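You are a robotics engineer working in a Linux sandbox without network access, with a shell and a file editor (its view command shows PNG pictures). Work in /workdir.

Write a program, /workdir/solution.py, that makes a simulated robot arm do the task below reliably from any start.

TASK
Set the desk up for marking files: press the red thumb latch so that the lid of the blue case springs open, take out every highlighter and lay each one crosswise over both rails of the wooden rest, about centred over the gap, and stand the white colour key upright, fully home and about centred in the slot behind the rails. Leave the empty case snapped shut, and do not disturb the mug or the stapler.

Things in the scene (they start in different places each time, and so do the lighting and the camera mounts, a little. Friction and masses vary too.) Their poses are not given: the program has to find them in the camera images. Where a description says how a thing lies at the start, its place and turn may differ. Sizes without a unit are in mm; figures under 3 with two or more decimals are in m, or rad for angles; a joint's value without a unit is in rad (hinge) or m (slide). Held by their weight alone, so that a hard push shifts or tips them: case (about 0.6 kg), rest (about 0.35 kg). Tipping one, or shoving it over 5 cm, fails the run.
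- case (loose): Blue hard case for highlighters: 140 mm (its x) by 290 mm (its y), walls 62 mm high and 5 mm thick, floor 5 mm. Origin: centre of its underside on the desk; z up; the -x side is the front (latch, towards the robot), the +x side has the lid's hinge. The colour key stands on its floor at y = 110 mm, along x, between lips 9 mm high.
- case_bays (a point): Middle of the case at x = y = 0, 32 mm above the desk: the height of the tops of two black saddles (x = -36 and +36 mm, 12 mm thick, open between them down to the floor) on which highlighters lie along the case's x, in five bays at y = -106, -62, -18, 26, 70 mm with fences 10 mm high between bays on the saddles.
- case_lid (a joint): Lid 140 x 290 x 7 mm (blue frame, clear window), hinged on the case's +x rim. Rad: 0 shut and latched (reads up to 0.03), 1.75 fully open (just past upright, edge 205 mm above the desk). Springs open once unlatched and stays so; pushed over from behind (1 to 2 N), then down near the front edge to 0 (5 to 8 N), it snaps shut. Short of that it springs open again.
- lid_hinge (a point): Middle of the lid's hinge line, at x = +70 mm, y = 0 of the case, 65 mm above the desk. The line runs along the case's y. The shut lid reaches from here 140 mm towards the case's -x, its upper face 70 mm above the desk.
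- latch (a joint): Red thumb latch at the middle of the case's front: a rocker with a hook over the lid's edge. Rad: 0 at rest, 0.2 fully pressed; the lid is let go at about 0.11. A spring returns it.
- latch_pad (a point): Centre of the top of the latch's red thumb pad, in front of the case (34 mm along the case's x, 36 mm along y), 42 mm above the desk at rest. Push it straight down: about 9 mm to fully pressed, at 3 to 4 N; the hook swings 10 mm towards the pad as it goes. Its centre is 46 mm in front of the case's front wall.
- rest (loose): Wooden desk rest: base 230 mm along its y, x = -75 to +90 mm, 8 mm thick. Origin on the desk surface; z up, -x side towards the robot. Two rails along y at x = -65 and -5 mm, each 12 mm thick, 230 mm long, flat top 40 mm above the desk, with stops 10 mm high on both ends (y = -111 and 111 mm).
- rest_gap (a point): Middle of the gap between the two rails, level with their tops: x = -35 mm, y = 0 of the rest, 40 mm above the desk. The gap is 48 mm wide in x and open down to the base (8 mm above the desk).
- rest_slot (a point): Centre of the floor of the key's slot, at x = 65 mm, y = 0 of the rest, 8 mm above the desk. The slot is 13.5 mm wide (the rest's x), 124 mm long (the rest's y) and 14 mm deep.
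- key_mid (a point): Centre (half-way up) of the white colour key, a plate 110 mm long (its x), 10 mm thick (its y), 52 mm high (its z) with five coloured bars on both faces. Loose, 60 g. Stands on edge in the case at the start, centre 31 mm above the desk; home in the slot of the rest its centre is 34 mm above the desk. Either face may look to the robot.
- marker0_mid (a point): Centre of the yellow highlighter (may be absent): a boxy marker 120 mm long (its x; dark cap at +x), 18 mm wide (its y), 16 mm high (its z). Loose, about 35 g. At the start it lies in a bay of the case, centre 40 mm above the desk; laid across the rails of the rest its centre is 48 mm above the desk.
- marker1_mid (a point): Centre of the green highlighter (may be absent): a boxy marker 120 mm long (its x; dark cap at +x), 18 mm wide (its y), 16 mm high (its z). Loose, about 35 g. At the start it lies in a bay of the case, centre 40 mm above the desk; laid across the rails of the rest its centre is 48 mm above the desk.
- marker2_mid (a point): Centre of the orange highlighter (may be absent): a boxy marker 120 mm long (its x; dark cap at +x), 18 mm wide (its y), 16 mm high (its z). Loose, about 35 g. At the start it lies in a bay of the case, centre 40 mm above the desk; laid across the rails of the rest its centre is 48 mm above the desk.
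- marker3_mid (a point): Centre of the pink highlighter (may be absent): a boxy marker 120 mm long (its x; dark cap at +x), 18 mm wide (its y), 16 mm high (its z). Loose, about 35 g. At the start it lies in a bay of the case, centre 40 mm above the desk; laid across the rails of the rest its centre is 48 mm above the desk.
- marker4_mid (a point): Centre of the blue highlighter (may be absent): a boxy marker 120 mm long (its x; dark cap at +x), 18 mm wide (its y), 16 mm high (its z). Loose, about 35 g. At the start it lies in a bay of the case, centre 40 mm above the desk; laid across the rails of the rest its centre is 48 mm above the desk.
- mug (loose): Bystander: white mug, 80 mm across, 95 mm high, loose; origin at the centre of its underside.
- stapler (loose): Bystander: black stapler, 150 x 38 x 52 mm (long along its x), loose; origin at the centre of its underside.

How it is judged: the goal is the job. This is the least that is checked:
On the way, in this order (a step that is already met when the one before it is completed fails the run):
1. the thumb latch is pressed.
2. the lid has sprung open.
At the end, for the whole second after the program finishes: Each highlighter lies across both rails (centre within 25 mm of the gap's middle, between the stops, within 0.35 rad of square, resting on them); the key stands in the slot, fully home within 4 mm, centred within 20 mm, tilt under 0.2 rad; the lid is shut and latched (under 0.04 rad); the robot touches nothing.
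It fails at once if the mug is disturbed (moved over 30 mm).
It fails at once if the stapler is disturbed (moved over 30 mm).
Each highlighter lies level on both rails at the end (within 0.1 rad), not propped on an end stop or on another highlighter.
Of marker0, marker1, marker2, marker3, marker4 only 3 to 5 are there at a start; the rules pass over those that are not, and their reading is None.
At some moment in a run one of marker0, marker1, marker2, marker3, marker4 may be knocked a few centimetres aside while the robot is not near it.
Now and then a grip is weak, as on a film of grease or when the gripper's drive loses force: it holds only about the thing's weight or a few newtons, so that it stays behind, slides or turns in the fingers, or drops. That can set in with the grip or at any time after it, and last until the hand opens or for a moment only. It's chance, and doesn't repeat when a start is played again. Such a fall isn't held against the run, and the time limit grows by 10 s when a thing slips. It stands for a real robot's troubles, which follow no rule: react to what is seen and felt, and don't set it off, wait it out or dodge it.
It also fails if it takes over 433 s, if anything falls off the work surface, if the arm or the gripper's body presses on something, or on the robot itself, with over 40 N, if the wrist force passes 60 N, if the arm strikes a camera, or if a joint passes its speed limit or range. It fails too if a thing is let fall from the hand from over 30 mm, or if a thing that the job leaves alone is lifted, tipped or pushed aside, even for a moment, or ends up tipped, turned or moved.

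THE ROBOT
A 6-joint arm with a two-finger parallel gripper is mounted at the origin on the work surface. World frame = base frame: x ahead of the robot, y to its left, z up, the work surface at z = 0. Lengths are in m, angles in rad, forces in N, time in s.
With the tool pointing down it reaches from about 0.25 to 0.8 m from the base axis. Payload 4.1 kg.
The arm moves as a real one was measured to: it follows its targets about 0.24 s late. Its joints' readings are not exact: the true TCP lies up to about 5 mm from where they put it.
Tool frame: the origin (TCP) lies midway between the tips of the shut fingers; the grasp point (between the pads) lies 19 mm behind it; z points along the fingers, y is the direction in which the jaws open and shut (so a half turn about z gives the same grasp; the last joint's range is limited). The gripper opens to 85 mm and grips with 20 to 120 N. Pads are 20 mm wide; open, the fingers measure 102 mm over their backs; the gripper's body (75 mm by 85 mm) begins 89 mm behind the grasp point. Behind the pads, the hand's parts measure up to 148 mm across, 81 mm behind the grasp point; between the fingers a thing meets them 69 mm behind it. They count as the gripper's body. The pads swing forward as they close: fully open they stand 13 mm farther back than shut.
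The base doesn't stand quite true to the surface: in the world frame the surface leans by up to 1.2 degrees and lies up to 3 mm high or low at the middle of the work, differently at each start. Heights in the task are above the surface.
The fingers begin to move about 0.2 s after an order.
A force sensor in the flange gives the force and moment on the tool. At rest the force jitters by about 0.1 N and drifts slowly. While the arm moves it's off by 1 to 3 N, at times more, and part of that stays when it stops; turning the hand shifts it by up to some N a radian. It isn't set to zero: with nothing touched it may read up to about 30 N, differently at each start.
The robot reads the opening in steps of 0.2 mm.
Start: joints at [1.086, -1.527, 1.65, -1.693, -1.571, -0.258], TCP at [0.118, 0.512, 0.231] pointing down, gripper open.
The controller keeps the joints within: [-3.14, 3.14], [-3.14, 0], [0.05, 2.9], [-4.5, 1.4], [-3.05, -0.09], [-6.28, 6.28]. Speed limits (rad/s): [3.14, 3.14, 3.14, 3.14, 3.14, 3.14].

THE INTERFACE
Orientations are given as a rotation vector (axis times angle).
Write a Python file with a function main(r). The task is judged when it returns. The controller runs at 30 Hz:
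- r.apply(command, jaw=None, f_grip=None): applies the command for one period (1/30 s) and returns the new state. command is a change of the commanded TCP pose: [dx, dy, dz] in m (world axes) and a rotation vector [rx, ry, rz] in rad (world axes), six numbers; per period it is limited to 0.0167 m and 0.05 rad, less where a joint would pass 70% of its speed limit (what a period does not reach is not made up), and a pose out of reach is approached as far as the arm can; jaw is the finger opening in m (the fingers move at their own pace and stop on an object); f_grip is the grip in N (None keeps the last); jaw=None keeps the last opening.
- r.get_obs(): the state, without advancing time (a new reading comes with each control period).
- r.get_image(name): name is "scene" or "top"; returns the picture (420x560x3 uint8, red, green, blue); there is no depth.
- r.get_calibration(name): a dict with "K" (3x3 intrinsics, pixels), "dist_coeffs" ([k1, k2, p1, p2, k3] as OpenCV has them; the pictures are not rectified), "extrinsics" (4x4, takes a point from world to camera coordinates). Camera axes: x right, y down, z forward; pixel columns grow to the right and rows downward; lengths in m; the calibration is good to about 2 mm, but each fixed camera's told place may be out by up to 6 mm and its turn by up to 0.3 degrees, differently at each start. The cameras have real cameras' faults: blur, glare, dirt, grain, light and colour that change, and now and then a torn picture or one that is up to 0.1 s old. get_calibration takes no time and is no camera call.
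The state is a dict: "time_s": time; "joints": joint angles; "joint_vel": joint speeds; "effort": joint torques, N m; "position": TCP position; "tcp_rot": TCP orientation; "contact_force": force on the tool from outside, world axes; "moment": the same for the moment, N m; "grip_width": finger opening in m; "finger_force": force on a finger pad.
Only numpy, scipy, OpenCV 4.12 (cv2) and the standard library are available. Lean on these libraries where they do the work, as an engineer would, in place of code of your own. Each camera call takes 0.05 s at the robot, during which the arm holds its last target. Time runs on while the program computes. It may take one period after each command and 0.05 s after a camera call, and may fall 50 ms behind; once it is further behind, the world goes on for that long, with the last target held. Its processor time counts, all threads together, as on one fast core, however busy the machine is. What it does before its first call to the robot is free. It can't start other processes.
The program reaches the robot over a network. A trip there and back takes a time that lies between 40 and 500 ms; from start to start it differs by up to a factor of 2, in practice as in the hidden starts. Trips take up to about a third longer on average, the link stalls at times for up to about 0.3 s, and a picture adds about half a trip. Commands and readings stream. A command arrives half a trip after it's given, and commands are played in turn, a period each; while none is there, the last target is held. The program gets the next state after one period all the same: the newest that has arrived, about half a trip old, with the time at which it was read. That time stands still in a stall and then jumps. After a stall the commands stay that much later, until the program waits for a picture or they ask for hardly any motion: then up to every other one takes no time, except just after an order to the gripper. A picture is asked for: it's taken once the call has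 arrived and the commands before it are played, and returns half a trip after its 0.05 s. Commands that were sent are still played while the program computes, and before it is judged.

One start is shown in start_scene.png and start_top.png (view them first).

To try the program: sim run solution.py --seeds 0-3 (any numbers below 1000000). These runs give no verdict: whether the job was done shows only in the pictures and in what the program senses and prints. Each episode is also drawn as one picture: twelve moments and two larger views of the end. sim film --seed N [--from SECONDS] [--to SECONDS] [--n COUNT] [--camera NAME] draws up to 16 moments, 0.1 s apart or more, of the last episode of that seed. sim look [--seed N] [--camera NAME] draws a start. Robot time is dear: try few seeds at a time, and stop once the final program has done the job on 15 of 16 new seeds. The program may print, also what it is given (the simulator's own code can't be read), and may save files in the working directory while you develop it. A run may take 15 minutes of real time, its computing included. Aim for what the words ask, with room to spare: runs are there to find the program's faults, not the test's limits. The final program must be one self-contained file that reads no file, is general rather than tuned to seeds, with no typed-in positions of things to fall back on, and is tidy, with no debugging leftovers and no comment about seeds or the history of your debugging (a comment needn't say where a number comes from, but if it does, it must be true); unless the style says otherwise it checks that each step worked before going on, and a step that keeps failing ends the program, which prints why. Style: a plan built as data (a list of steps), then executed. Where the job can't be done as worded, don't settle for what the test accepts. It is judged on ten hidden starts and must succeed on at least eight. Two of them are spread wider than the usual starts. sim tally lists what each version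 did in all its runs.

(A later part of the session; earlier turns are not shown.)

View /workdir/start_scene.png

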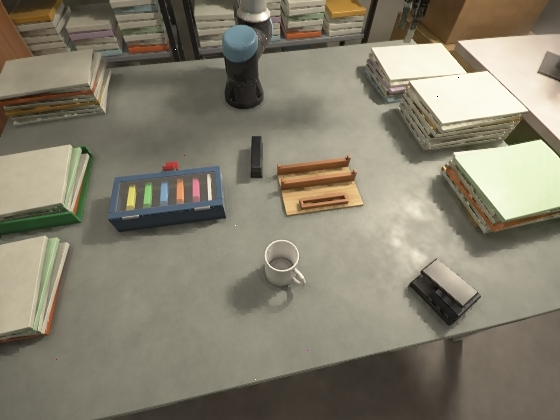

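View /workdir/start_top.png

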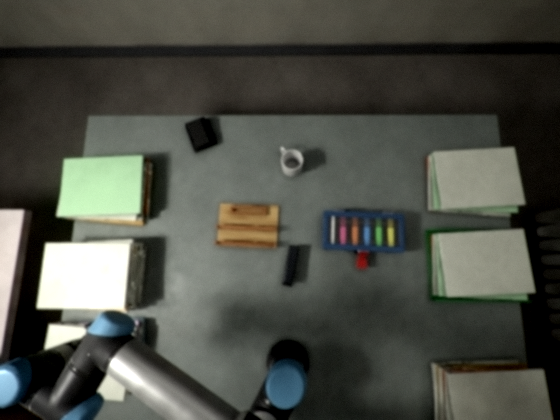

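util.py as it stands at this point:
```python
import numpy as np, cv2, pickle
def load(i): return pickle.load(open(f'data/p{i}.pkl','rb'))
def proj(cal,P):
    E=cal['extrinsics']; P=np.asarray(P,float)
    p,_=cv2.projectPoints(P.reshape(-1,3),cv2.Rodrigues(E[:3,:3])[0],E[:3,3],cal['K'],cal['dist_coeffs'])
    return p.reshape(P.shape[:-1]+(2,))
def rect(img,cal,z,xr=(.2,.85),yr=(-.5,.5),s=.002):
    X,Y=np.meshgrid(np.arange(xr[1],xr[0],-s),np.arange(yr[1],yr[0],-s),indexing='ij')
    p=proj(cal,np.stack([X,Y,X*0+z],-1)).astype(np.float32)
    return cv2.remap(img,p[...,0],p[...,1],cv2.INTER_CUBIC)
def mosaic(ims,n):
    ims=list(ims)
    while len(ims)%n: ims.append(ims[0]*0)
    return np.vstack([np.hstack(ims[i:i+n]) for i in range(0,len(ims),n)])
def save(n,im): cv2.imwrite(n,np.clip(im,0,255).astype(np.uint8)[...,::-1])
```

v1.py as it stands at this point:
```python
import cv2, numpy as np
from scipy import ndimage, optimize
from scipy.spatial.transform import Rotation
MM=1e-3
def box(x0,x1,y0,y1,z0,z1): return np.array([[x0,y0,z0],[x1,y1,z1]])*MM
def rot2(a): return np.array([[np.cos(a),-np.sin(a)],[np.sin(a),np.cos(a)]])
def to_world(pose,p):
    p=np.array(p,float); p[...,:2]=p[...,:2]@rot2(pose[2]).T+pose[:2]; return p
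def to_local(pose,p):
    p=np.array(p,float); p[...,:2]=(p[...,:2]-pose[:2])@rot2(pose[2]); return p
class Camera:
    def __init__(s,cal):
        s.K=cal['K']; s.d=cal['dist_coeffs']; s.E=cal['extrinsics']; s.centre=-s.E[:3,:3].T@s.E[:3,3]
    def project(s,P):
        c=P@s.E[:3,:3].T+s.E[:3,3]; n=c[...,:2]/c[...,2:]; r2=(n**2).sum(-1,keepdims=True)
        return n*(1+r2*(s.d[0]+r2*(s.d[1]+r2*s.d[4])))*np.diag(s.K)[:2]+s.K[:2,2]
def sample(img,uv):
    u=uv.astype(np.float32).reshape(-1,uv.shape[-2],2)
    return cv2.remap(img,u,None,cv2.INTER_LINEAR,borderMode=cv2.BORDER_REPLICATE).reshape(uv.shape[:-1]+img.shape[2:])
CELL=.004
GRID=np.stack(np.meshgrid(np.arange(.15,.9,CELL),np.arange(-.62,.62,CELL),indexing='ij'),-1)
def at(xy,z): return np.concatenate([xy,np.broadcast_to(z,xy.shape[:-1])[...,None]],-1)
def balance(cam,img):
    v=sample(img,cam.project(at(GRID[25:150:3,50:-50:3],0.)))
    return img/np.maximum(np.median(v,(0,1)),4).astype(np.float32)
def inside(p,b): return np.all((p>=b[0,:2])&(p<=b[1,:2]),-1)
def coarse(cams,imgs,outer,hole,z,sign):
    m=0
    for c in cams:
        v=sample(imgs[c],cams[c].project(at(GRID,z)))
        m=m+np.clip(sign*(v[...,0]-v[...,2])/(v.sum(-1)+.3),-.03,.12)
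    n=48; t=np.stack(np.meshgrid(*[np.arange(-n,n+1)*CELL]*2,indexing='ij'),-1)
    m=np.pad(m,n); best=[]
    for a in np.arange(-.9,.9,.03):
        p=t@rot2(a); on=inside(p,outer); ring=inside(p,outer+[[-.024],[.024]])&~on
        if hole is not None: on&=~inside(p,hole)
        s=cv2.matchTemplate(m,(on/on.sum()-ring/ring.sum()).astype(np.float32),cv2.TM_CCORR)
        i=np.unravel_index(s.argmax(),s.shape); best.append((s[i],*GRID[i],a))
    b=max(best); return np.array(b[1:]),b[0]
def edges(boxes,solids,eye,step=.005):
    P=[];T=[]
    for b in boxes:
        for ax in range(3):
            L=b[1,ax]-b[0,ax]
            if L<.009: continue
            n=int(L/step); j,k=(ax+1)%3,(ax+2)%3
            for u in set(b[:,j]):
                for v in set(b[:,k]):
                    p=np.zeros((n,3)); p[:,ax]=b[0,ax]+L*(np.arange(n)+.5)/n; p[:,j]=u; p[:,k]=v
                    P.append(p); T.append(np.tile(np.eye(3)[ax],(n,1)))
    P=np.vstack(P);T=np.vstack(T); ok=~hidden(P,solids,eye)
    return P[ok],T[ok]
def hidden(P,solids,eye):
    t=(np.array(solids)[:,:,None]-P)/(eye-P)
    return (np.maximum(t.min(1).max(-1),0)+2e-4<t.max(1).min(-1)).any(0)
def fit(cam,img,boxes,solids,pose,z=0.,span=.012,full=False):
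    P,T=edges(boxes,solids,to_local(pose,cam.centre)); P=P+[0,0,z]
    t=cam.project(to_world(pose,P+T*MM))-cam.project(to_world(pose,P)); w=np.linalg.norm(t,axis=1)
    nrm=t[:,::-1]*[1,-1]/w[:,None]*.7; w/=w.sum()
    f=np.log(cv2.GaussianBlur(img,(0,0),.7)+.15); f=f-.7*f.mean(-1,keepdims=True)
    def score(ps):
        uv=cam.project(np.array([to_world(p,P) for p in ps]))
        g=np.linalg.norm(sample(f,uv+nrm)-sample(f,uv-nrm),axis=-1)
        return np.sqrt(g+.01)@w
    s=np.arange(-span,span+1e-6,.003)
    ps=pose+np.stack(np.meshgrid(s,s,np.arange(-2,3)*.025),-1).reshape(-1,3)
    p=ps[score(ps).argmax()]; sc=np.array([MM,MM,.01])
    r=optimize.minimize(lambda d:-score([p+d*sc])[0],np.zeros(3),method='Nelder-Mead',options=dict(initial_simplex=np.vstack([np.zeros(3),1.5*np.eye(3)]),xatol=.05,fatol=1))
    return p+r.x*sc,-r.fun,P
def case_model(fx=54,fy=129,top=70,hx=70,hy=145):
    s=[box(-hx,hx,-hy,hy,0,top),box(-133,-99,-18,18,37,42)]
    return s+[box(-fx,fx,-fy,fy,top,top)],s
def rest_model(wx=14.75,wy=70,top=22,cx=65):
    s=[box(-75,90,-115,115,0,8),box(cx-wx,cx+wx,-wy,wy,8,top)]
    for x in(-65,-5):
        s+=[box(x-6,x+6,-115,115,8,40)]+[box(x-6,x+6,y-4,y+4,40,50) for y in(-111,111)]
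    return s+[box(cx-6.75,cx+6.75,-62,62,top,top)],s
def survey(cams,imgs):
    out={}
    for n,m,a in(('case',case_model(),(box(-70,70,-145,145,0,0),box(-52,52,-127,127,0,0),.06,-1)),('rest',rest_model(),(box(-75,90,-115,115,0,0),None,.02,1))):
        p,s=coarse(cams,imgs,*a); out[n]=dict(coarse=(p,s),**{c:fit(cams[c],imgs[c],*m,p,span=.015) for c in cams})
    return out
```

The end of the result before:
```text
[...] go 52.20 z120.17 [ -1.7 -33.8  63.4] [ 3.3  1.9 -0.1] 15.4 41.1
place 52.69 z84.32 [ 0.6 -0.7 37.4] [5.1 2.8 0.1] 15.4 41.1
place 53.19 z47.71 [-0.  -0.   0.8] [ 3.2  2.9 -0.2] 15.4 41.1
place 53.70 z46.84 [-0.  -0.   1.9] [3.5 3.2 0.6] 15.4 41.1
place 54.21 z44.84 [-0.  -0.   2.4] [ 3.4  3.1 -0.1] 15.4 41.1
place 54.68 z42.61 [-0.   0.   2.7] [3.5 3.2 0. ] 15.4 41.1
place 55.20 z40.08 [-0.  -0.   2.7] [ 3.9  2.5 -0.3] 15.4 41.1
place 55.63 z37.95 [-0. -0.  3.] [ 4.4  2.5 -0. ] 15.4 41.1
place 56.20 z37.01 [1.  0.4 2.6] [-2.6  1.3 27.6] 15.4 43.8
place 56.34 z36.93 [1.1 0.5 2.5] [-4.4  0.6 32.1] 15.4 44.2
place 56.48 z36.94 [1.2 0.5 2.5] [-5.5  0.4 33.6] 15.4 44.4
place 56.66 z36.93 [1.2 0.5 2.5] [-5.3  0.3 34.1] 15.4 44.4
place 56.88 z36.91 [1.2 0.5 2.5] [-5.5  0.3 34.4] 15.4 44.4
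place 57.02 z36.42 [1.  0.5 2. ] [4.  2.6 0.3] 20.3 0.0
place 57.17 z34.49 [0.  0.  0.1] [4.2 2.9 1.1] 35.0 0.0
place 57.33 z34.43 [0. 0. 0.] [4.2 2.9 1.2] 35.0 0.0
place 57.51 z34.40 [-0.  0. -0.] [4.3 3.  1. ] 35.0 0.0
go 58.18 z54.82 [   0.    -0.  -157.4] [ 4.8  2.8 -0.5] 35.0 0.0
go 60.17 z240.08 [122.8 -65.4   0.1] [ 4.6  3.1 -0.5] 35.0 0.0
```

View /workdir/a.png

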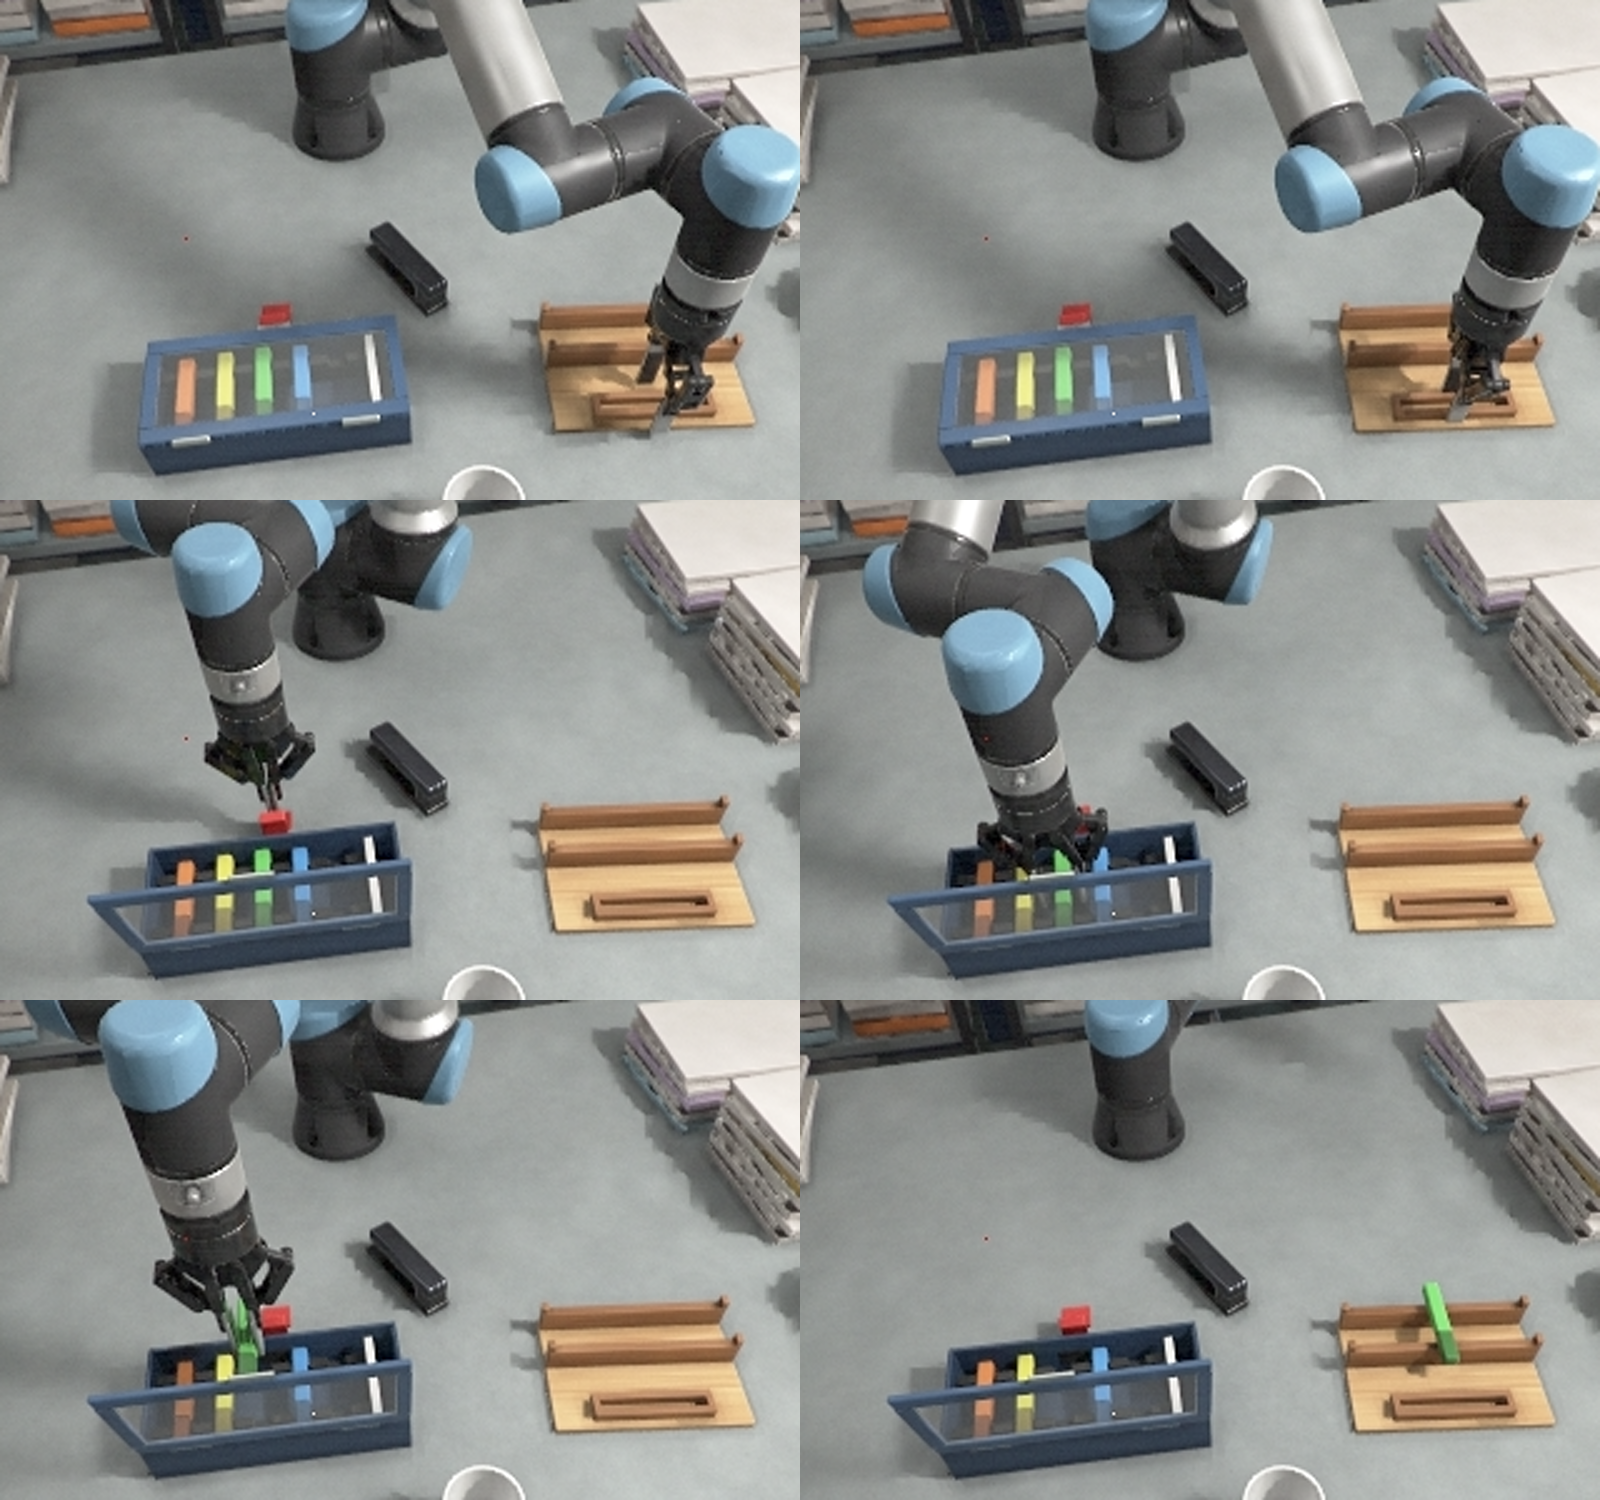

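```bash
cd /workdir; mkdir -p src rec; cat > src/a_geom.py <<'E'
"""Set the desk up for marking files.

The case and the rest are found by fitting box models to both cameras' pictures. Touch
then ties the cameras to the arm: three light touches give the lean of the desk, and a
squeeze of the slot's block centres the slot between the jaws. The job itself is a list
of steps (see build_plan), each with a check and a limited number of tries.

Positions are in the arm's x and y with z above the desk, in m. Tables of dimensions are
in mm. A pose is (x, y, yaw), or (x, y, yaw, z, pitch) for a loose thing.
"""
from dataclasses import dataclass
from functools import partial
from typing import Callable

import cv2
import numpy as np
from scipy import optimize
from scipy.spatial.transform import Rotation

MM = 1e-3
RATE = 30


class StepFailed(Exception):
    """One try at a step went wrong."""


# ---------------------------------------------------------------- geometry

def box(x0, x1, y0, y1, z0, z1):
    return np.array([[x0, y0, z0], [x1, y1, z1]]) * MM


def centred_box(length, width, height):
    return np.outer([-0.5, 0.5], [length, width, height]) * MM


LATCH_PAD = box(-133, -99, -18, 18, 37, 42)
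LATCH_HOOK = box(-99, -68, -18, 18, 0, 76)
CASE_SHUT = box(-70, 70, -145, 145, 0, 70)
CASE_WINDOW = box(-52, 52, -127, 127, 70, 70)
CASE_WALLS = [box(-70, -65, -145, 145, 0, 62), box(65, 70, -145, 145, 0, 62),
              box(-70, 70, -145, -140, 0, 62), box(-70, 70, 140, 145, 0, 62)]
CASE_FITTINGS = ([box(-65, 65, -140, 140, 0, 5), box(-55, 55, 100, 120, 5, 14)]
                 + [box(x - 6, x + 6, -130, 94, 5, 32) for x in (-36, 36)]
                 + [box(x - 6, x + 6, y - 3, y + 3, 32, 42)
                    for x in (-36, 36) for y in range(-128, 93, 44)])
HINGE_X, HINGE_Z, LID_OPEN = 70, 65, 1.75

REST_BASE = box(-75, 90, -115, 115, 0, 8)
SLOT_BLOCK = box(50, 80, -70, 70, 8, 22)
SLOT_MOUTH = box(58.25, 71.75, -62, 62, 22, 22)
REST_PARTS = ([REST_BASE, SLOT_BLOCK]
              + [box(x - 6, x + 6, -115, 115, 8, 40) for x in (-65, -5)]
              + [box(x - 6, x + 6, y - 4, y + 4, 40, 50) for x in (-65, -5) for y in (-111, 111)])
GAP_X, SLOT_X = -35, 65

MARKER = centred_box(120, 18, 16)
KEY = centred_box(110, 10, 52)


def frame(pose):
    """Rotation matrix and origin of a pose."""
    x, y, yaw, z, pitch = (*pose, 0, 0)[:5]
    c, s, cp, sp = np.cos(yaw), np.sin(yaw), np.cos(pitch), np.sin(pitch)
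    return np.array([[c * cp, -s, c * sp], [s * cp, c, s * sp], [-sp, 0, cp]]), np.array([x, y, z])


def to_desk(pose, points):
    turn, origin = frame(pose)
    return np.asarray(points) @ turn.T + origin


def to_local(pose, points):
    turn, origin = frame(pose)
    return (np.asarray(points) - origin) @ turn


def spot(pose, x=0, y=0, z=0):
    """The point at x, y, z mm in a thing's own frame."""
    return to_desk(pose, np.array([x, y, z]) * MM)


def at_height(points, z):
    points = np.asarray(points)
    return np.concatenate([points[..., :2], np.full(points.shape[:-1] + (1,), z)], -1)


def grid(*axes):
    return np.stack(np.meshgrid(*axes, indexing="ij"), -1)


def plan_distance(points, part):
    """Signed distance of points from a box's outline, seen from above."""
    out = np.maximum(part[0, :2] - points[..., :2], points[..., :2] - part[1, :2])
    return np.linalg.norm(np.maximum(out, 0), axis=-1) + np.minimum(out.max(-1), 0)


def half_turn(angle):
    """An angle modulo half a turn, between -pi/2 and pi/2."""
    return (angle + np.pi / 2) % np.pi - np.pi / 2


def hidden(points, solids, eye):
    """Which points have one of the boxes between them and the eye."""
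    t = (np.array(solids)[:, :, None] - points) / (eye - points)
    return (np.maximum(t.min(1).max(-1), 0) + 2e-4 < t.max(1).min(-1)).any(0)


def visible_edges(solids, outlines, eye):
    """Points along the visible edges of boxes, and the edges' directions there."""
    points, directions = [], []
    for part in solids + outlines:
        for axis, length in enumerate(part[1] - part[0]):
            if length > 9 * MM:
                ticks = [np.unique(side) for side in part.T]
                ticks[axis] = np.linspace(*part[:, axis], int(length / (5 * MM)) + 2)[1:-1]
                points.append(grid(*ticks).reshape(-1, 3))
                directions.append(np.tile(np.eye(3)[axis], (len(points[-1]), 1)))
    points, directions = np.vstack(points), np.vstack(directions)
    seen = ~hidden(points, solids, eye)
    return points[seen], directions[seen]


def maximise(score, start, steps):
    """The nearby maximum of a score; steps gives the scale of each parameter."""
    n = len(start)
    best = optimize.minimize(
        lambda d: -score(start + d * steps), np.zeros(n), method="Nelder-Mead",
        options=dict(initial_simplex=np.vstack([np.zeros(n), np.eye(n)]),
                     xatol=0.05, fatol=np.inf, maxfev=300))
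    return start + best.x * steps, -best.fun


class Surface:
    """The plane of the desk in the arm's frame, fitted to touches."""

    def __init__(self):
        self.rows = [[1e-4, 0, 0], [0, 0.03, 0], [0, 0, 0.03]]  # a weak pull towards level
        self.heights = [0, 0, 0]
        self.plane = np.zeros(3)

    def height(self, points):
        return self.plane[0] + points[..., :2] @ self.plane[1:]

    def correct(self, point, error):
        self.rows.append([1, *point[:2]])
        self.heights.append(self.height(point) + error)
        self.plane = np.linalg.lstsq(self.rows, self.heights, rcond=None)[0]

    def to_arm(self, points):
        return points + np.multiply.outer(self.height(points), [0, 0, 1])

    def from_arm(self, point):
        return point - [0, 0, self.height(point)]


E
cat > src/b_arm.py <<'E'
# ---------------------------------------------------------------- the arm

class Arm:
    """Smooth and guarded motion with the tool pointing down."""

    SPEED, ACCELERATION, TURN_SPEED = 0.42, 1.2, 1.3
    CREEP, LEAD = 5 * MM, 2 * MM  # a guarded move's speed, and its target's lead on the arm

    def __init__(self, robot, surface):
        self.robot, self.surface = robot, surface
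        self.state = robot.get_obs()
        self.target = np.array(self.state["position"])
        self.rotation = Rotation.from_rotvec(self.state["tcp_rot"])
        self.jaw = self.state["grip_width"]

    @property
    def goal(self):
        return self.surface.from_arm(self.target)

    @property
    def position(self):
        return self.surface.from_arm(self.state["position"])

    @property
    def yaw(self):
        x_axis = self.rotation.apply([1, 0, 0])
        return np.arctan2(x_axis[1], x_axis[0])

    def tick(self, target=None, rotation=None, grip=None):
        target = self.target if target is None else target
        rotation = self.rotation if rotation is None else rotation
        command = np.r_[target - self.target, (rotation * self.rotation.inv()).as_rotvec()]
        self.state = self.robot.apply(command, jaw=self.jaw, f_grip=grip)
        self.target, self.rotation = target, rotation

    def wait_until(self, condition, timeout):
        for _ in range(int(timeout * RATE)):
            self.tick()
            if condition():
                return True
        return False

    def pause(self, seconds):
        end = self.state["time_s"] + seconds
        self.wait_until(lambda: self.state["time_s"] >= end, seconds + 1)

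    def settle(self):
        if not self.wait_until(
                lambda: np.linalg.norm(self.state["position"] - self.target) < 0.5 * MM, 3):
            self.target = np.array(self.state["position"])
            self.rotation = Rotation.from_rotvec(self.state["tcp_rot"])
            raise StepFailed("the arm did not reach its target")

    def move(self, *points, yaw=None, speed=SPEED):
        """Send one smooth motion through the points; does not wait for the arm to arrive."""
        path = np.vstack([self.target, self.surface.to_arm(np.array(points))])
        along = np.r_[0, np.cumsum(np.linalg.norm(np.diff(path, axis=0), axis=1))]
        start_yaw = self.yaw
        turn = 0 if yaw is None else yaw - start_yaw
        seconds = max(1.5 * along[-1] / speed, np.sqrt(6 * along[-1] / self.ACCELERATION),
                      1.5 * abs(turn) / self.TURN_SPEED)
        for u in np.linspace(0, 1, int(seconds * RATE) + 2)[1:]:
            u = u * u * (3 - 2 * u)
            self.tick(np.array([np.interp(u * along[-1], along, axis) for axis in path.T]),
                      Rotation.from_euler("xz", [np.pi, start_yaw + u * turn]))

    def move_z(self, z, speed=SPEED):
        self.move(at_height(self.goal, z), speed=speed)

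    def feel_down(self, floor, force, holding=False):
        """Creep down to floor. Returns the height at which the force was met, or None."""
        self.settle()
        readings = []
        for _ in range(6):
            self.tick()
            readings.append(self.state["contact_force"][2])
        zero = np.mean(readings)
        while self.position[2] > floor + 0.3 * MM:
            z = max(self.goal[2] - self.CREEP / RATE, self.position[2] - self.LEAD, floor - MM)
            self.tick(self.surface.to_arm(at_height(self.goal, z)))
            load = self.state["contact_force"][2] - zero
            if not holding:  # the empty fingers' pads feel more finely than the wrist
                load = max(load - 3, 2 * self.state["finger_force"])
            if load > force:
                contact = self.position[2]
                self.tick(self.surface.to_arm(at_height(self.goal, contact + 0.3 * MM)))
                return contact
        return None

    def set_jaw(self, opening, speed=0.15, grip=None):
        """Move the fingers and wait until they arrive or have stopped on something."""
        count = int(abs(opening - self.jaw) / speed * RATE) + 2
        for self.jaw in np.linspace(self.jaw, opening, count):
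            self.tick(grip=grip)
        self.wait_until(lambda: abs(self.state["grip_width"] - opening) < MM
                        or (opening == 0 and self.state["finger_force"] > 15), 1.5)
        self.pause(0.2)


E
cat > src/c_view.py <<'E'
# ---------------------------------------------------------------- seeing

CELL = 4 * MM
DESK_CELLS = grid(np.arange(0.18, 0.86, CELL), np.arange(-0.6, 0.6, CELL))


def sample(image, pixels):
    flat = pixels.astype(np.float32).reshape(-1, pixels.shape[-2], 2)
    values = cv2.remap(image, flat, None, cv2.INTER_LINEAR, borderMode=cv2.BORDER_REPLICATE)
    return values.reshape(pixels.shape[:-1] + image.shape[2:])


def match_outline(evidence, part, yaws, margin, hole=None):
    """Pose and score of the box outline that stands out most in a map over DESK_CELLS."""
    n = int((np.linalg.norm(abs(part[:, :2]).max(0)) + margin) / CELL) + 1
    cells = at_height(grid(*[np.arange(-n, n + 1) * CELL] * 2), 0)
    matches = []
    for yaw in yaws:
        local = to_local((0, 0, yaw), cells)
        distance = plan_distance(local, part)
        on, around = distance <= 0, (distance > 0) & (distance < margin)
        if hole is not None:
            on &= plan_distance(local, hole) > 0
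        scores = cv2.filter2D(evidence, -1, on / on.sum() - around / around.sum())
        cell = np.unravel_index(scores.argmax(), scores.shape)
        matches.append((scores[cell], *DESK_CELLS[cell], yaw))
    score, *pose = max(matches)
    return np.array(pose), score


class View:
    """One camera with its latest picture, in which the desk's colour is (1, 1, 1)."""

    def __init__(self, calibration, surface):
        self.surface = surface
        self.matrix = np.array(calibration["K"])
        self.distortion = np.array(calibration["dist_coeffs"])
        self.extrinsics = np.array(calibration["extrinsics"])
        self.eye = np.linalg.inv(self.extrinsics)[:3, 3]
        self.shift = np.zeros((2, 3))  # camera's error against the arm: at y = 0, and per m of y
        self.picture = self.edge_picture = None

    def project(self, points):
        points = self.surface.to_arm(points) + self.shift[0] + points[..., 1:2] * self.shift[1]
        rays = points @ self.extrinsics[:3, :3].T + self.extrinsics[:3, 3]
        x, y = rays[..., 0] / rays[..., 2], rays[..., 1] / rays[..., 2]
        # cv2.projectPoints always builds a Jacobian, which is too slow for whole maps
        k1, k2, p1, p2, k3 = self.distortion
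        r2 = x * x + y * y
        gain = 1 + r2 * (k1 + r2 * (k2 + r2 * k3)) + 2 * (p1 * y + p2 * x)
        bent = np.stack([x * gain + p2 * r2, y * gain + p1 * r2], -1)
        return bent * np.diag(self.matrix)[:2] + self.matrix[:2, 2]

    def develop(self, frames):
        picture = np.median(frames, axis=0).astype(np.float32)
        desk = sample(picture, self.project(at_height(DESK_CELLS[15:-25:3, 45:-45:3], 0)))
        self.picture = picture / np.maximum(np.median(desk, (0, 1)), 4)
        log = np.log(cv2.GaussianBlur(self.picture, (0, 0), 0.7) + 0.15)
        self.edge_picture = log - 0.7 * log.mean(-1, keepdims=True)  # shadows count for little

    def from_above(self, image, z):
        return sample(image, self.project(at_height(DESK_CELLS, z)))

    def warmth(self, z):
        """Map of the desk at height z: positive where it is red, negative where it is blue."""
        colours = self.from_above(self.picture, z)
        return (colours[..., 0] - colours[..., 2]) / (colours.sum(-1) + 0.3)

    def edge_scorer(self, solids, outlines, pose):
        """A function that tells how well poses near this one put the model on picture edges."""
        points, directions = visible_edges(solids, outlines, to_local(pose, self.eye))
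        tangents = (self.project(to_desk(pose, points + directions * MM))
                    - self.project(to_desk(pose, points)))
        lengths = np.linalg.norm(tangents, axis=1)
        normals = 0.7 * tangents[:, ::-1] * [1, -1] / lengths[:, None]

        def score(*poses):
            pixels = self.project(np.array([to_desk(p, points) for p in poses]))
            steps = (sample(self.edge_picture, pixels + normals)
                     - sample(self.edge_picture, pixels - normals))
            strength = np.sqrt(np.linalg.norm(steps, axis=-1) + 0.01)
            return (strength @ lengths / lengths.sum()).squeeze()
        return score

    def fit_edges(self, solids, outlines, pose, reach):
        """The pose within about reach mm at which the model's edges fit the picture best."""
        score = self.edge_scorer(solids, outlines, pose)
        shifts = np.arange(-reach, reach + 1, 3) * MM
        poses = pose + grid(shifts, shifts, np.arange(-2, 3) * 0.025).reshape(-1, 3)
        return maximise(score, poses[score(*poses).argmax()], np.array([MM, MM, 0.01]) * 1.5)[0]

    def find_case(self):
        blue = np.clip(-self.warmth(66 * MM), -0.03, 0.12)
        pose, score = match_outline(blue, CASE_SHUT, np.arange(-1, 1, 0.03), 24 * MM, CASE_WINDOW)
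        if score < 0.015:
            raise StepFailed("the case is not to be seen")
        return self.fit_edges([CASE_SHUT, LATCH_PAD], [CASE_WINDOW], pose, 15)

    def find_rest(self):
        wood = np.clip(self.warmth(20 * MM), -0.03, 0.12)
        pose, score = match_outline(wood, REST_BASE, np.arange(-1, 1, 0.03), 24 * MM)
        if score < 0.04:
            raise StepFailed("the rest is not to be seen")
        return self.fit_edges(REST_PARTS, [SLOT_MOUTH], pose, 12)


E
cat src/[abc]_*.py > lib.py
cat > t2.py <<'E'
from lib import *; from util import load; import time
np.set_printoptions(precision=1,suppress=True,linewidth=200)
for i in range(24):
    d=load(i); V={c:View(d['cal'][c],Surface()) for c in d['cal']}; t=time.process_time()
    for c in V: V[c].develop(d['img'][c][:3])
    a,b,c,e=V['scene'].find_case(),V['top'].find_case(),V['scene'].find_rest(),V['top'].find_rest()
    print(i,a*1e3,(b-a)*1e3,c*1e3,(e-c)*1e3,'%.1f'%(time.process_time()-t))
E
python3 t2.py
cp lib.py e2.py; cat >> e2.py <<'E'
import pickle,os
def main(r):
    S=Surface(); a=Arm(r,S); V={c:View(r.get_calibration(c),S) for c in('scene','top')}; home=a.goal; rec=[]
    def snap(tag):
        f={c:[r.get_image(c)] for c in V}
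        for c in V: V[c].develop(f[c])
        rec.append((tag,f,a.position,a.yaw))
    def look(tag): a.move_z(.25); a.move(at_height(home,.25)); a.settle(); snap(tag)
    def both(): return [np.mean([f(v) for v in V.values()],0) for f in(View.find_case,View.find_rest)]
    def touch(p,yaw,m):
        a.move(at_height(p,.12),yaw=yaw); a.move_z(p[2]+m); z=a.feel_down(p[2]-m,3); S.correct(p,z-p[2]); a.move_z(.12)
    snap('start'); case,rest=both(); a.set_jaw(0,grip=40)
    touch(spot(case,-55,40,70),case[2],.017); touch(spot(rest,-65,0,40),rest[2],.017); touch(spot(rest,65,0,22),rest[2],.005)
    case,rest=both(); a.jaw=.062; a.move(spot(rest,65,0,70),yaw=rest[2]+np.pi/2); a.move_z(.021); a.feel_down(.0115,3); a.set_jaw(0,.04); print('block',a.state['grip_width']); sq=a.position; a.set_jaw(.05,.06)
    look('ref'); sh=[]
    for v in V.values():
        p=v.find_rest(); print('slot x err',to_local(p,sq)*1e3,'yaw',p[2]-rest[2])
    case,r2=both(); d=(to_local(r2,sq)[0]-.065)*np.array([np.cos(rest[2]),np.sin(rest[2]),0]); case+=d; rest=np.r_[(r2+d)[:2],rest[2]]; print('plane',S.plane)
    a.jaw=0; a.move(spot(case,-120,0,120),yaw=case[2]); a.move_z(.046); print('latch',a.feel_down(.033,9)); a.pause(.8); a.move_z(.12); look('open')
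    rng=np.random.default_rng(int(case[0]*1e6)); k=0
    for y in(-18,26,-62,70,-106):
        a.jaw=.035; a.move(spot(case,0,y,250),yaw=case[2]); a.move_z(.064 if y in(70,-106) else .051); z=a.feel_down(.031,2)
        if z: print('blocked',y,z); a.move_z(.25); continue
        a.set_jaw(0,.06); w=a.state['grip_width']; a.move_z(.12)
        if w<.005: a.move_z(.25); continue
        a.move(spot(case,-30,y,120),spot(case,-30,230*np.sign(rest[1]-case[1]),120),spot(rest,-35,[0,42,-42,84,-84][k],120),yaw=rest[2]); k+=1; a.move_z(.043); print('place',a.feel_down(.035,3,True),w,a.state['grip_width']); a.set_jaw(.027,.06); look('m%d'%k)
    a.jaw=.027; a.move(spot(case,0,110,250),yaw=case[2]); a.move_z(.065); print('key',a.feel_down(.05,2)); a.move_z(.028,.05); a.settle(); a.set_jaw(0,.06); print(a.state['grip_width']); a.move_z(.14)
    a.move(spot(case,-30,110,140),spot(case,-30,230*np.sign(rest[1]-case[1]),140),spot(rest,65,0,140),yaw=rest[2]+np.pi/2); a.move_z(.075); a.settle(); snap('hover'); a.move_z(.05); print('insert',a.feel_down(.027,6,True)); a.set_jaw(.027,.06); look('key')
    a.jaw=0; a.move(spot(case,125,0,250),yaw=case[2]); a.move_z(.18)
    pts=[spot(case,70-118*np.cos(t)+5*np.sin(t)+10,0,65+118*np.sin(t)+5*np.cos(t)) for t in np.linspace(1.6,.09,25)]
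    a.move(*pts,speed=.08); print('shut',a.feel_down(.0695,14)); a.pause(.5); look('end')
    pickle.dump(dict(rec=rec,plane=S.plane,case=case,rest=rest,cal={c:r.get_calibration(c) for c in V}),open('rec/last.pkl','wb'))
E
for s in 0 6 8 11 16 21; do sim run e2.py --seeds $s; mv rec/last.pkl rec/e$s.pkl; done
```

```text
0 [ 517.8  282.8 -191.9] [16.1 -2.9 -1.2] [ 530.6 -125.2   97. ] [  9.3  -0.9 -17.1] 1.3
1 [ 518.1 -281.5  188.5] [-11.7  11.6 -17.6] [530.1 188.8 -33.3] [-20.1  10.6  -3.8] 1.2
2 [ 487.2  327.2 -148.3] [  9.7  -3.  -18.5] [ 510.8  -88.3 -168.1] [  1.4  -3.1 -17.9] 1.2
3 [ 528.7 -246.4   34.7] [ -5.6 -10.   -2.7] [ 526.5  179.5 -127.6] [-3.1 -4.2 -9.7] 1.2
4 [ 557.4  300.7 -169.7] [ 6.3  1.1 -2.2] [ 537.9 -152.1 -132.6] [ 3.3  0.1 -3.8] 1.2
5 [ 555.3 -239.5  -75.6] [ -7.6   0.7 -17.1] [ 591.7  227.4 -174.2] [  0.3   1.5 -19.3] 1.2
6 [514.5 224.  -47.3] [ 0.5 -5.  -8.3] [ 542.2 -202.   -61. ] [-1.9 -3.4 -0.6] 1.2
7 [ 475.3 -278.5 -107.1] [ 3.3 -7.4 -3.8] [489.5 165.1 133.9] [  6.6 -12.1 -14.1] 1.2
8 [500.  221.6 115.3] [-8.2  0.1  9.7] [ 528.1 -252.5  -50.4] [-9.5 -8.9 -1.1] 1.2
9 [ 584.1 -119.9  107.7] [ 8.5 -2.2  4.2] [593.6 281.5 168.5] [-2.8 -9.5 -6.8] 1.2
10 [ 617.3  228.5 -139.1] [-1.6 -6.6 -8.6] [ 593.3 -216.5  141.7] [ -5.1  -6.5 -11.7] 1.2
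11 [ 461.7  268.6 -187.8] [-8.1  5.7  3.4] [ 462.1 -143.6 -147.4] [-8.1  3.5 -3.8] 1.2
12 [ 568.7 -207.4 -134.6] [-3.5  4.5  8.5] [ 568.6  273.4 -156.9] [-16.3   2.2 -20.2] 1.2
13 [ 515.8 -155.4  -95.8] [7.2 2.1 3.1] [ 559.2  279.1 -201.1] [-0.   2.4 11.5] 1.2
14 [557.9 -94.2 145.9] [-2.3 -0.8  6.2] [568.9 334.2  90.2] [-13.9  -2.2 -40.5] 1.2
15 [ 440.3  285.  -170.6] [ -2.4   3.  -10.8] [ 439.5 -193.1  -53.8] [-17.4  -0.1   8. ] 1.2
16 [ 507.2 -287.7  -65.1] [-10.1 -10.4   9.4] [506.8 174.6 144.5] [-20.7  -9.9   3.2] 1.2
17 [564.  201.9 -40.1] [ -7.1   3.1 -12.3] [ 534.3 -225.    56.6] [-12.7   4.1 -15.1] 1.2
18 [ 524.1 -275.5 -170.8] [-6.1 -3.7 -5.1] [493.9 173.5  30.9] [-4.5  0.3  2.4] 1.2
19 [ 520.9 -285.3 -170. ] [ 6.3 -0.  -5.5] [522.9 168.   23.7] [ 8.8  1.  -9.9] 1.2
20 [ 484.1 -230.6    0.6] [-0.6 -4.8  5.4] [484.  229.2 181.3] [-14.1  -0.4  10.4] 1.2
21 [ 501.8  329.8 -168.9] [ 8.   6.4 11.1] [ 491.7  -90.4 -159. ] [8.  6.  0.2] 1.2
22 [ 525.2 -102.8   58.3] [ 1.1 -6.2  4.5] [521.6 287.7 130.9] [-0.5 -5.1 -2.4] 1.2
23 [ 496.1  297.  -156.8] [ 1.5 -3.7  6.6] [ 490.7 -129.3 -116.2] [ 3.9 -8.7 -6.9] 1.2
seed 0: ran (188.18 s, 3.45 s of it while the program computed)
  peaks (forces smoothed over 0.04 s; joint_speed as a share of its limit): {'wrist_N': 21.2, 'joint_speed': 0.67}
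  printed:
    block 0.027494
    slot x err [72.80323034  0.31114853 11.03023846] yaw 0.005892755473462283
    slot x err [64.59967142  2.13284488 11.03023846] yaw -0.002716648882251857
    plane [2.77678085e-03 7.92461895e-05 1.06349908e-02]
    latch 0.034638302649749965
    place 0.03806981483641627 0.015378 0.015378
    place 0.038084553881727795 0.015378 0.015378
    place None 0.015611 0.0
    key None
    0.007922
    insert 0.04263616114265768
    shut 0.07752087479777953
seed 0 drawn, picture: /workdir/pics/film_26_0.png
1 run
seed 6: ran (213.72 s, 3.66 s of it while the program computed)
  peaks (forces smoothed over 0.04 s; joint_speed as a share of its limit): {'wrist_N': 18.34, 'joint_speed': 0.6}
  printed:
    block 0.027494
    slot x err [63.12278988 -1.02316568 11.03969555] yaw -0.0074693392250774
    slot x err [64.20611818  3.1721053  11.03969555] yaw -0.01036218593430075
    plane [ 0.00888024 -0.01133655  0.00322758]
    latch 0.0338215553074409
    place 0.038411558174833514 0.015378 0.015378
    place 0.03820761037284988 0.015378 0.015378
    place 0.03827792475668346 0.015378 0.015378
    place 0.03817465995762515 0.015378 0.015378
    place 0.03829622078398922 0.015378 0.015378
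    key None
    0.007922
    insert 0.03145670660781823
    shut 0.07782350220320838
seed 6 drawn, picture: /workdir/pics/film_27_6.png
1 run
seed 8: ran (221.75 s, 3.52 s of it while the program computed)
  peaks (forces smoothed over 0.04 s; joint_speed as a share of its limit): {'wrist_N': 20.17, 'joint_speed': 0.55}
  printed:
    block 0.027494
    slot x err [60.47842529 -4.89752907 10.98823834] yaw 0.00131250349437783
    slot x err [69.00663002  2.8461319  10.98823834] yaw 0.00012923708670702083
    plane [ 0.00286025 -0.00524463 -0.00210858]
    latch 0.034383384072772576
    place 0.03834877685595409 0.015378 0.015378
    place 0.03810493381075761 0.015378 0.015378
    place 0.03819696581873901 0.015378 0.015378
    place 0.03805377508696492 0.015378 0.015378
    key None
    0.007922
    insert 0.043476404731037754
    shut 0.07765456022293424
seed 8 drawn, picture: /workdir/pics/film_28_8.png
1 run
seed 11: ran (192.7 s, 3.73 s of it while the program computed)
  peaks (forces smoothed over 0.04 s; joint_speed as a share of its limit): {'wrist_N': 24.37, 'joint_speed': 0.66}
  printed:
    block 0.027726999999999998
    slot x err [67.97051741  1.07740335 11.02055695] yaw 0.006120935048415627
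    slot x err [75.22229607 -0.11107802 11.02055695] yaw -0.0026675260246369903
    plane [-0.00629851  0.00667254 -0.00714039]
    latch 0.0343797912006791
    place 0.03818558803011865 0.015378 0.015378
    place 0.03784466253182955 0.015378 0.015378
    place 0.03803378063487059 0.015378 0.015378
    key None
    0.007922
    insert 0.030747439186843577
    shut 0.07753563422418416
seed 11 drawn, picture: /workdir/pics/film_29_11.png
1 run
seed 16: ran (237.56 s, 3.65 s of it while the program computed)
  peaks (forces smoothed over 0.04 s; joint_speed as a share of its limit): {'wrist_N': 21.97, 'joint_speed': 0.48}
  printed:
    block 0.027494
    slot x err [57.37891358 -3.0583692  11.06017117] yaw 0.002473809799878851
    slot x err [80.67544627  3.72048067 11.06017117] yaw -0.0028674001974260677
    plane [ 0.00393199 -0.00176884 -0.00772765]
    latch 0.034362778166944316
    place 0.038042893613211864 0.015378 0.015378
    place 0.037882442289374194 0.015378 0.015378
    place 0.03808216257292534 0.015378 0.015378
    place 0.04168135178704467 0.015378 0.014679
    key None
    0.007922
    insert 0.030841392378529432
    shut 0.07770743850072984
seed 16 drawn, picture: /workdir/pics/film_30_16.png
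1 run
seed 21: ran (195.58 s, 3.35 s of it while the program computed)
  peaks (forces smoothed over 0.04 s; joint_speed as a share of its limit): {'wrist_N': 20.43, 'joint_speed': 0.6}
  printed:
    block 0.027494
    slot x err [67.66266824  3.06455503 11.00896159] yaw 0.0041737578672725595
    slot x err [63.24079772 -1.09998119 11.00896159] yaw -0.01061754589585684
    plane [ 0.01024743 -0.01475432 -0.00912653]
    latch 0.034229861873105775
    place 0.03833770518251525 0.015378 0.015378
    place 0.03831091306835728 0.015378 0.015378
    place 0.03825439189413104 0.015378 0.015378
    place 0.03827922401884749 0.015378 0.015378
    key None
    0.007922
    insert 0.03090627892782688
    shut 0.07761014173899917
seed 21 drawn, picture: /workdir/pics/film_31_21.png
1 run
```

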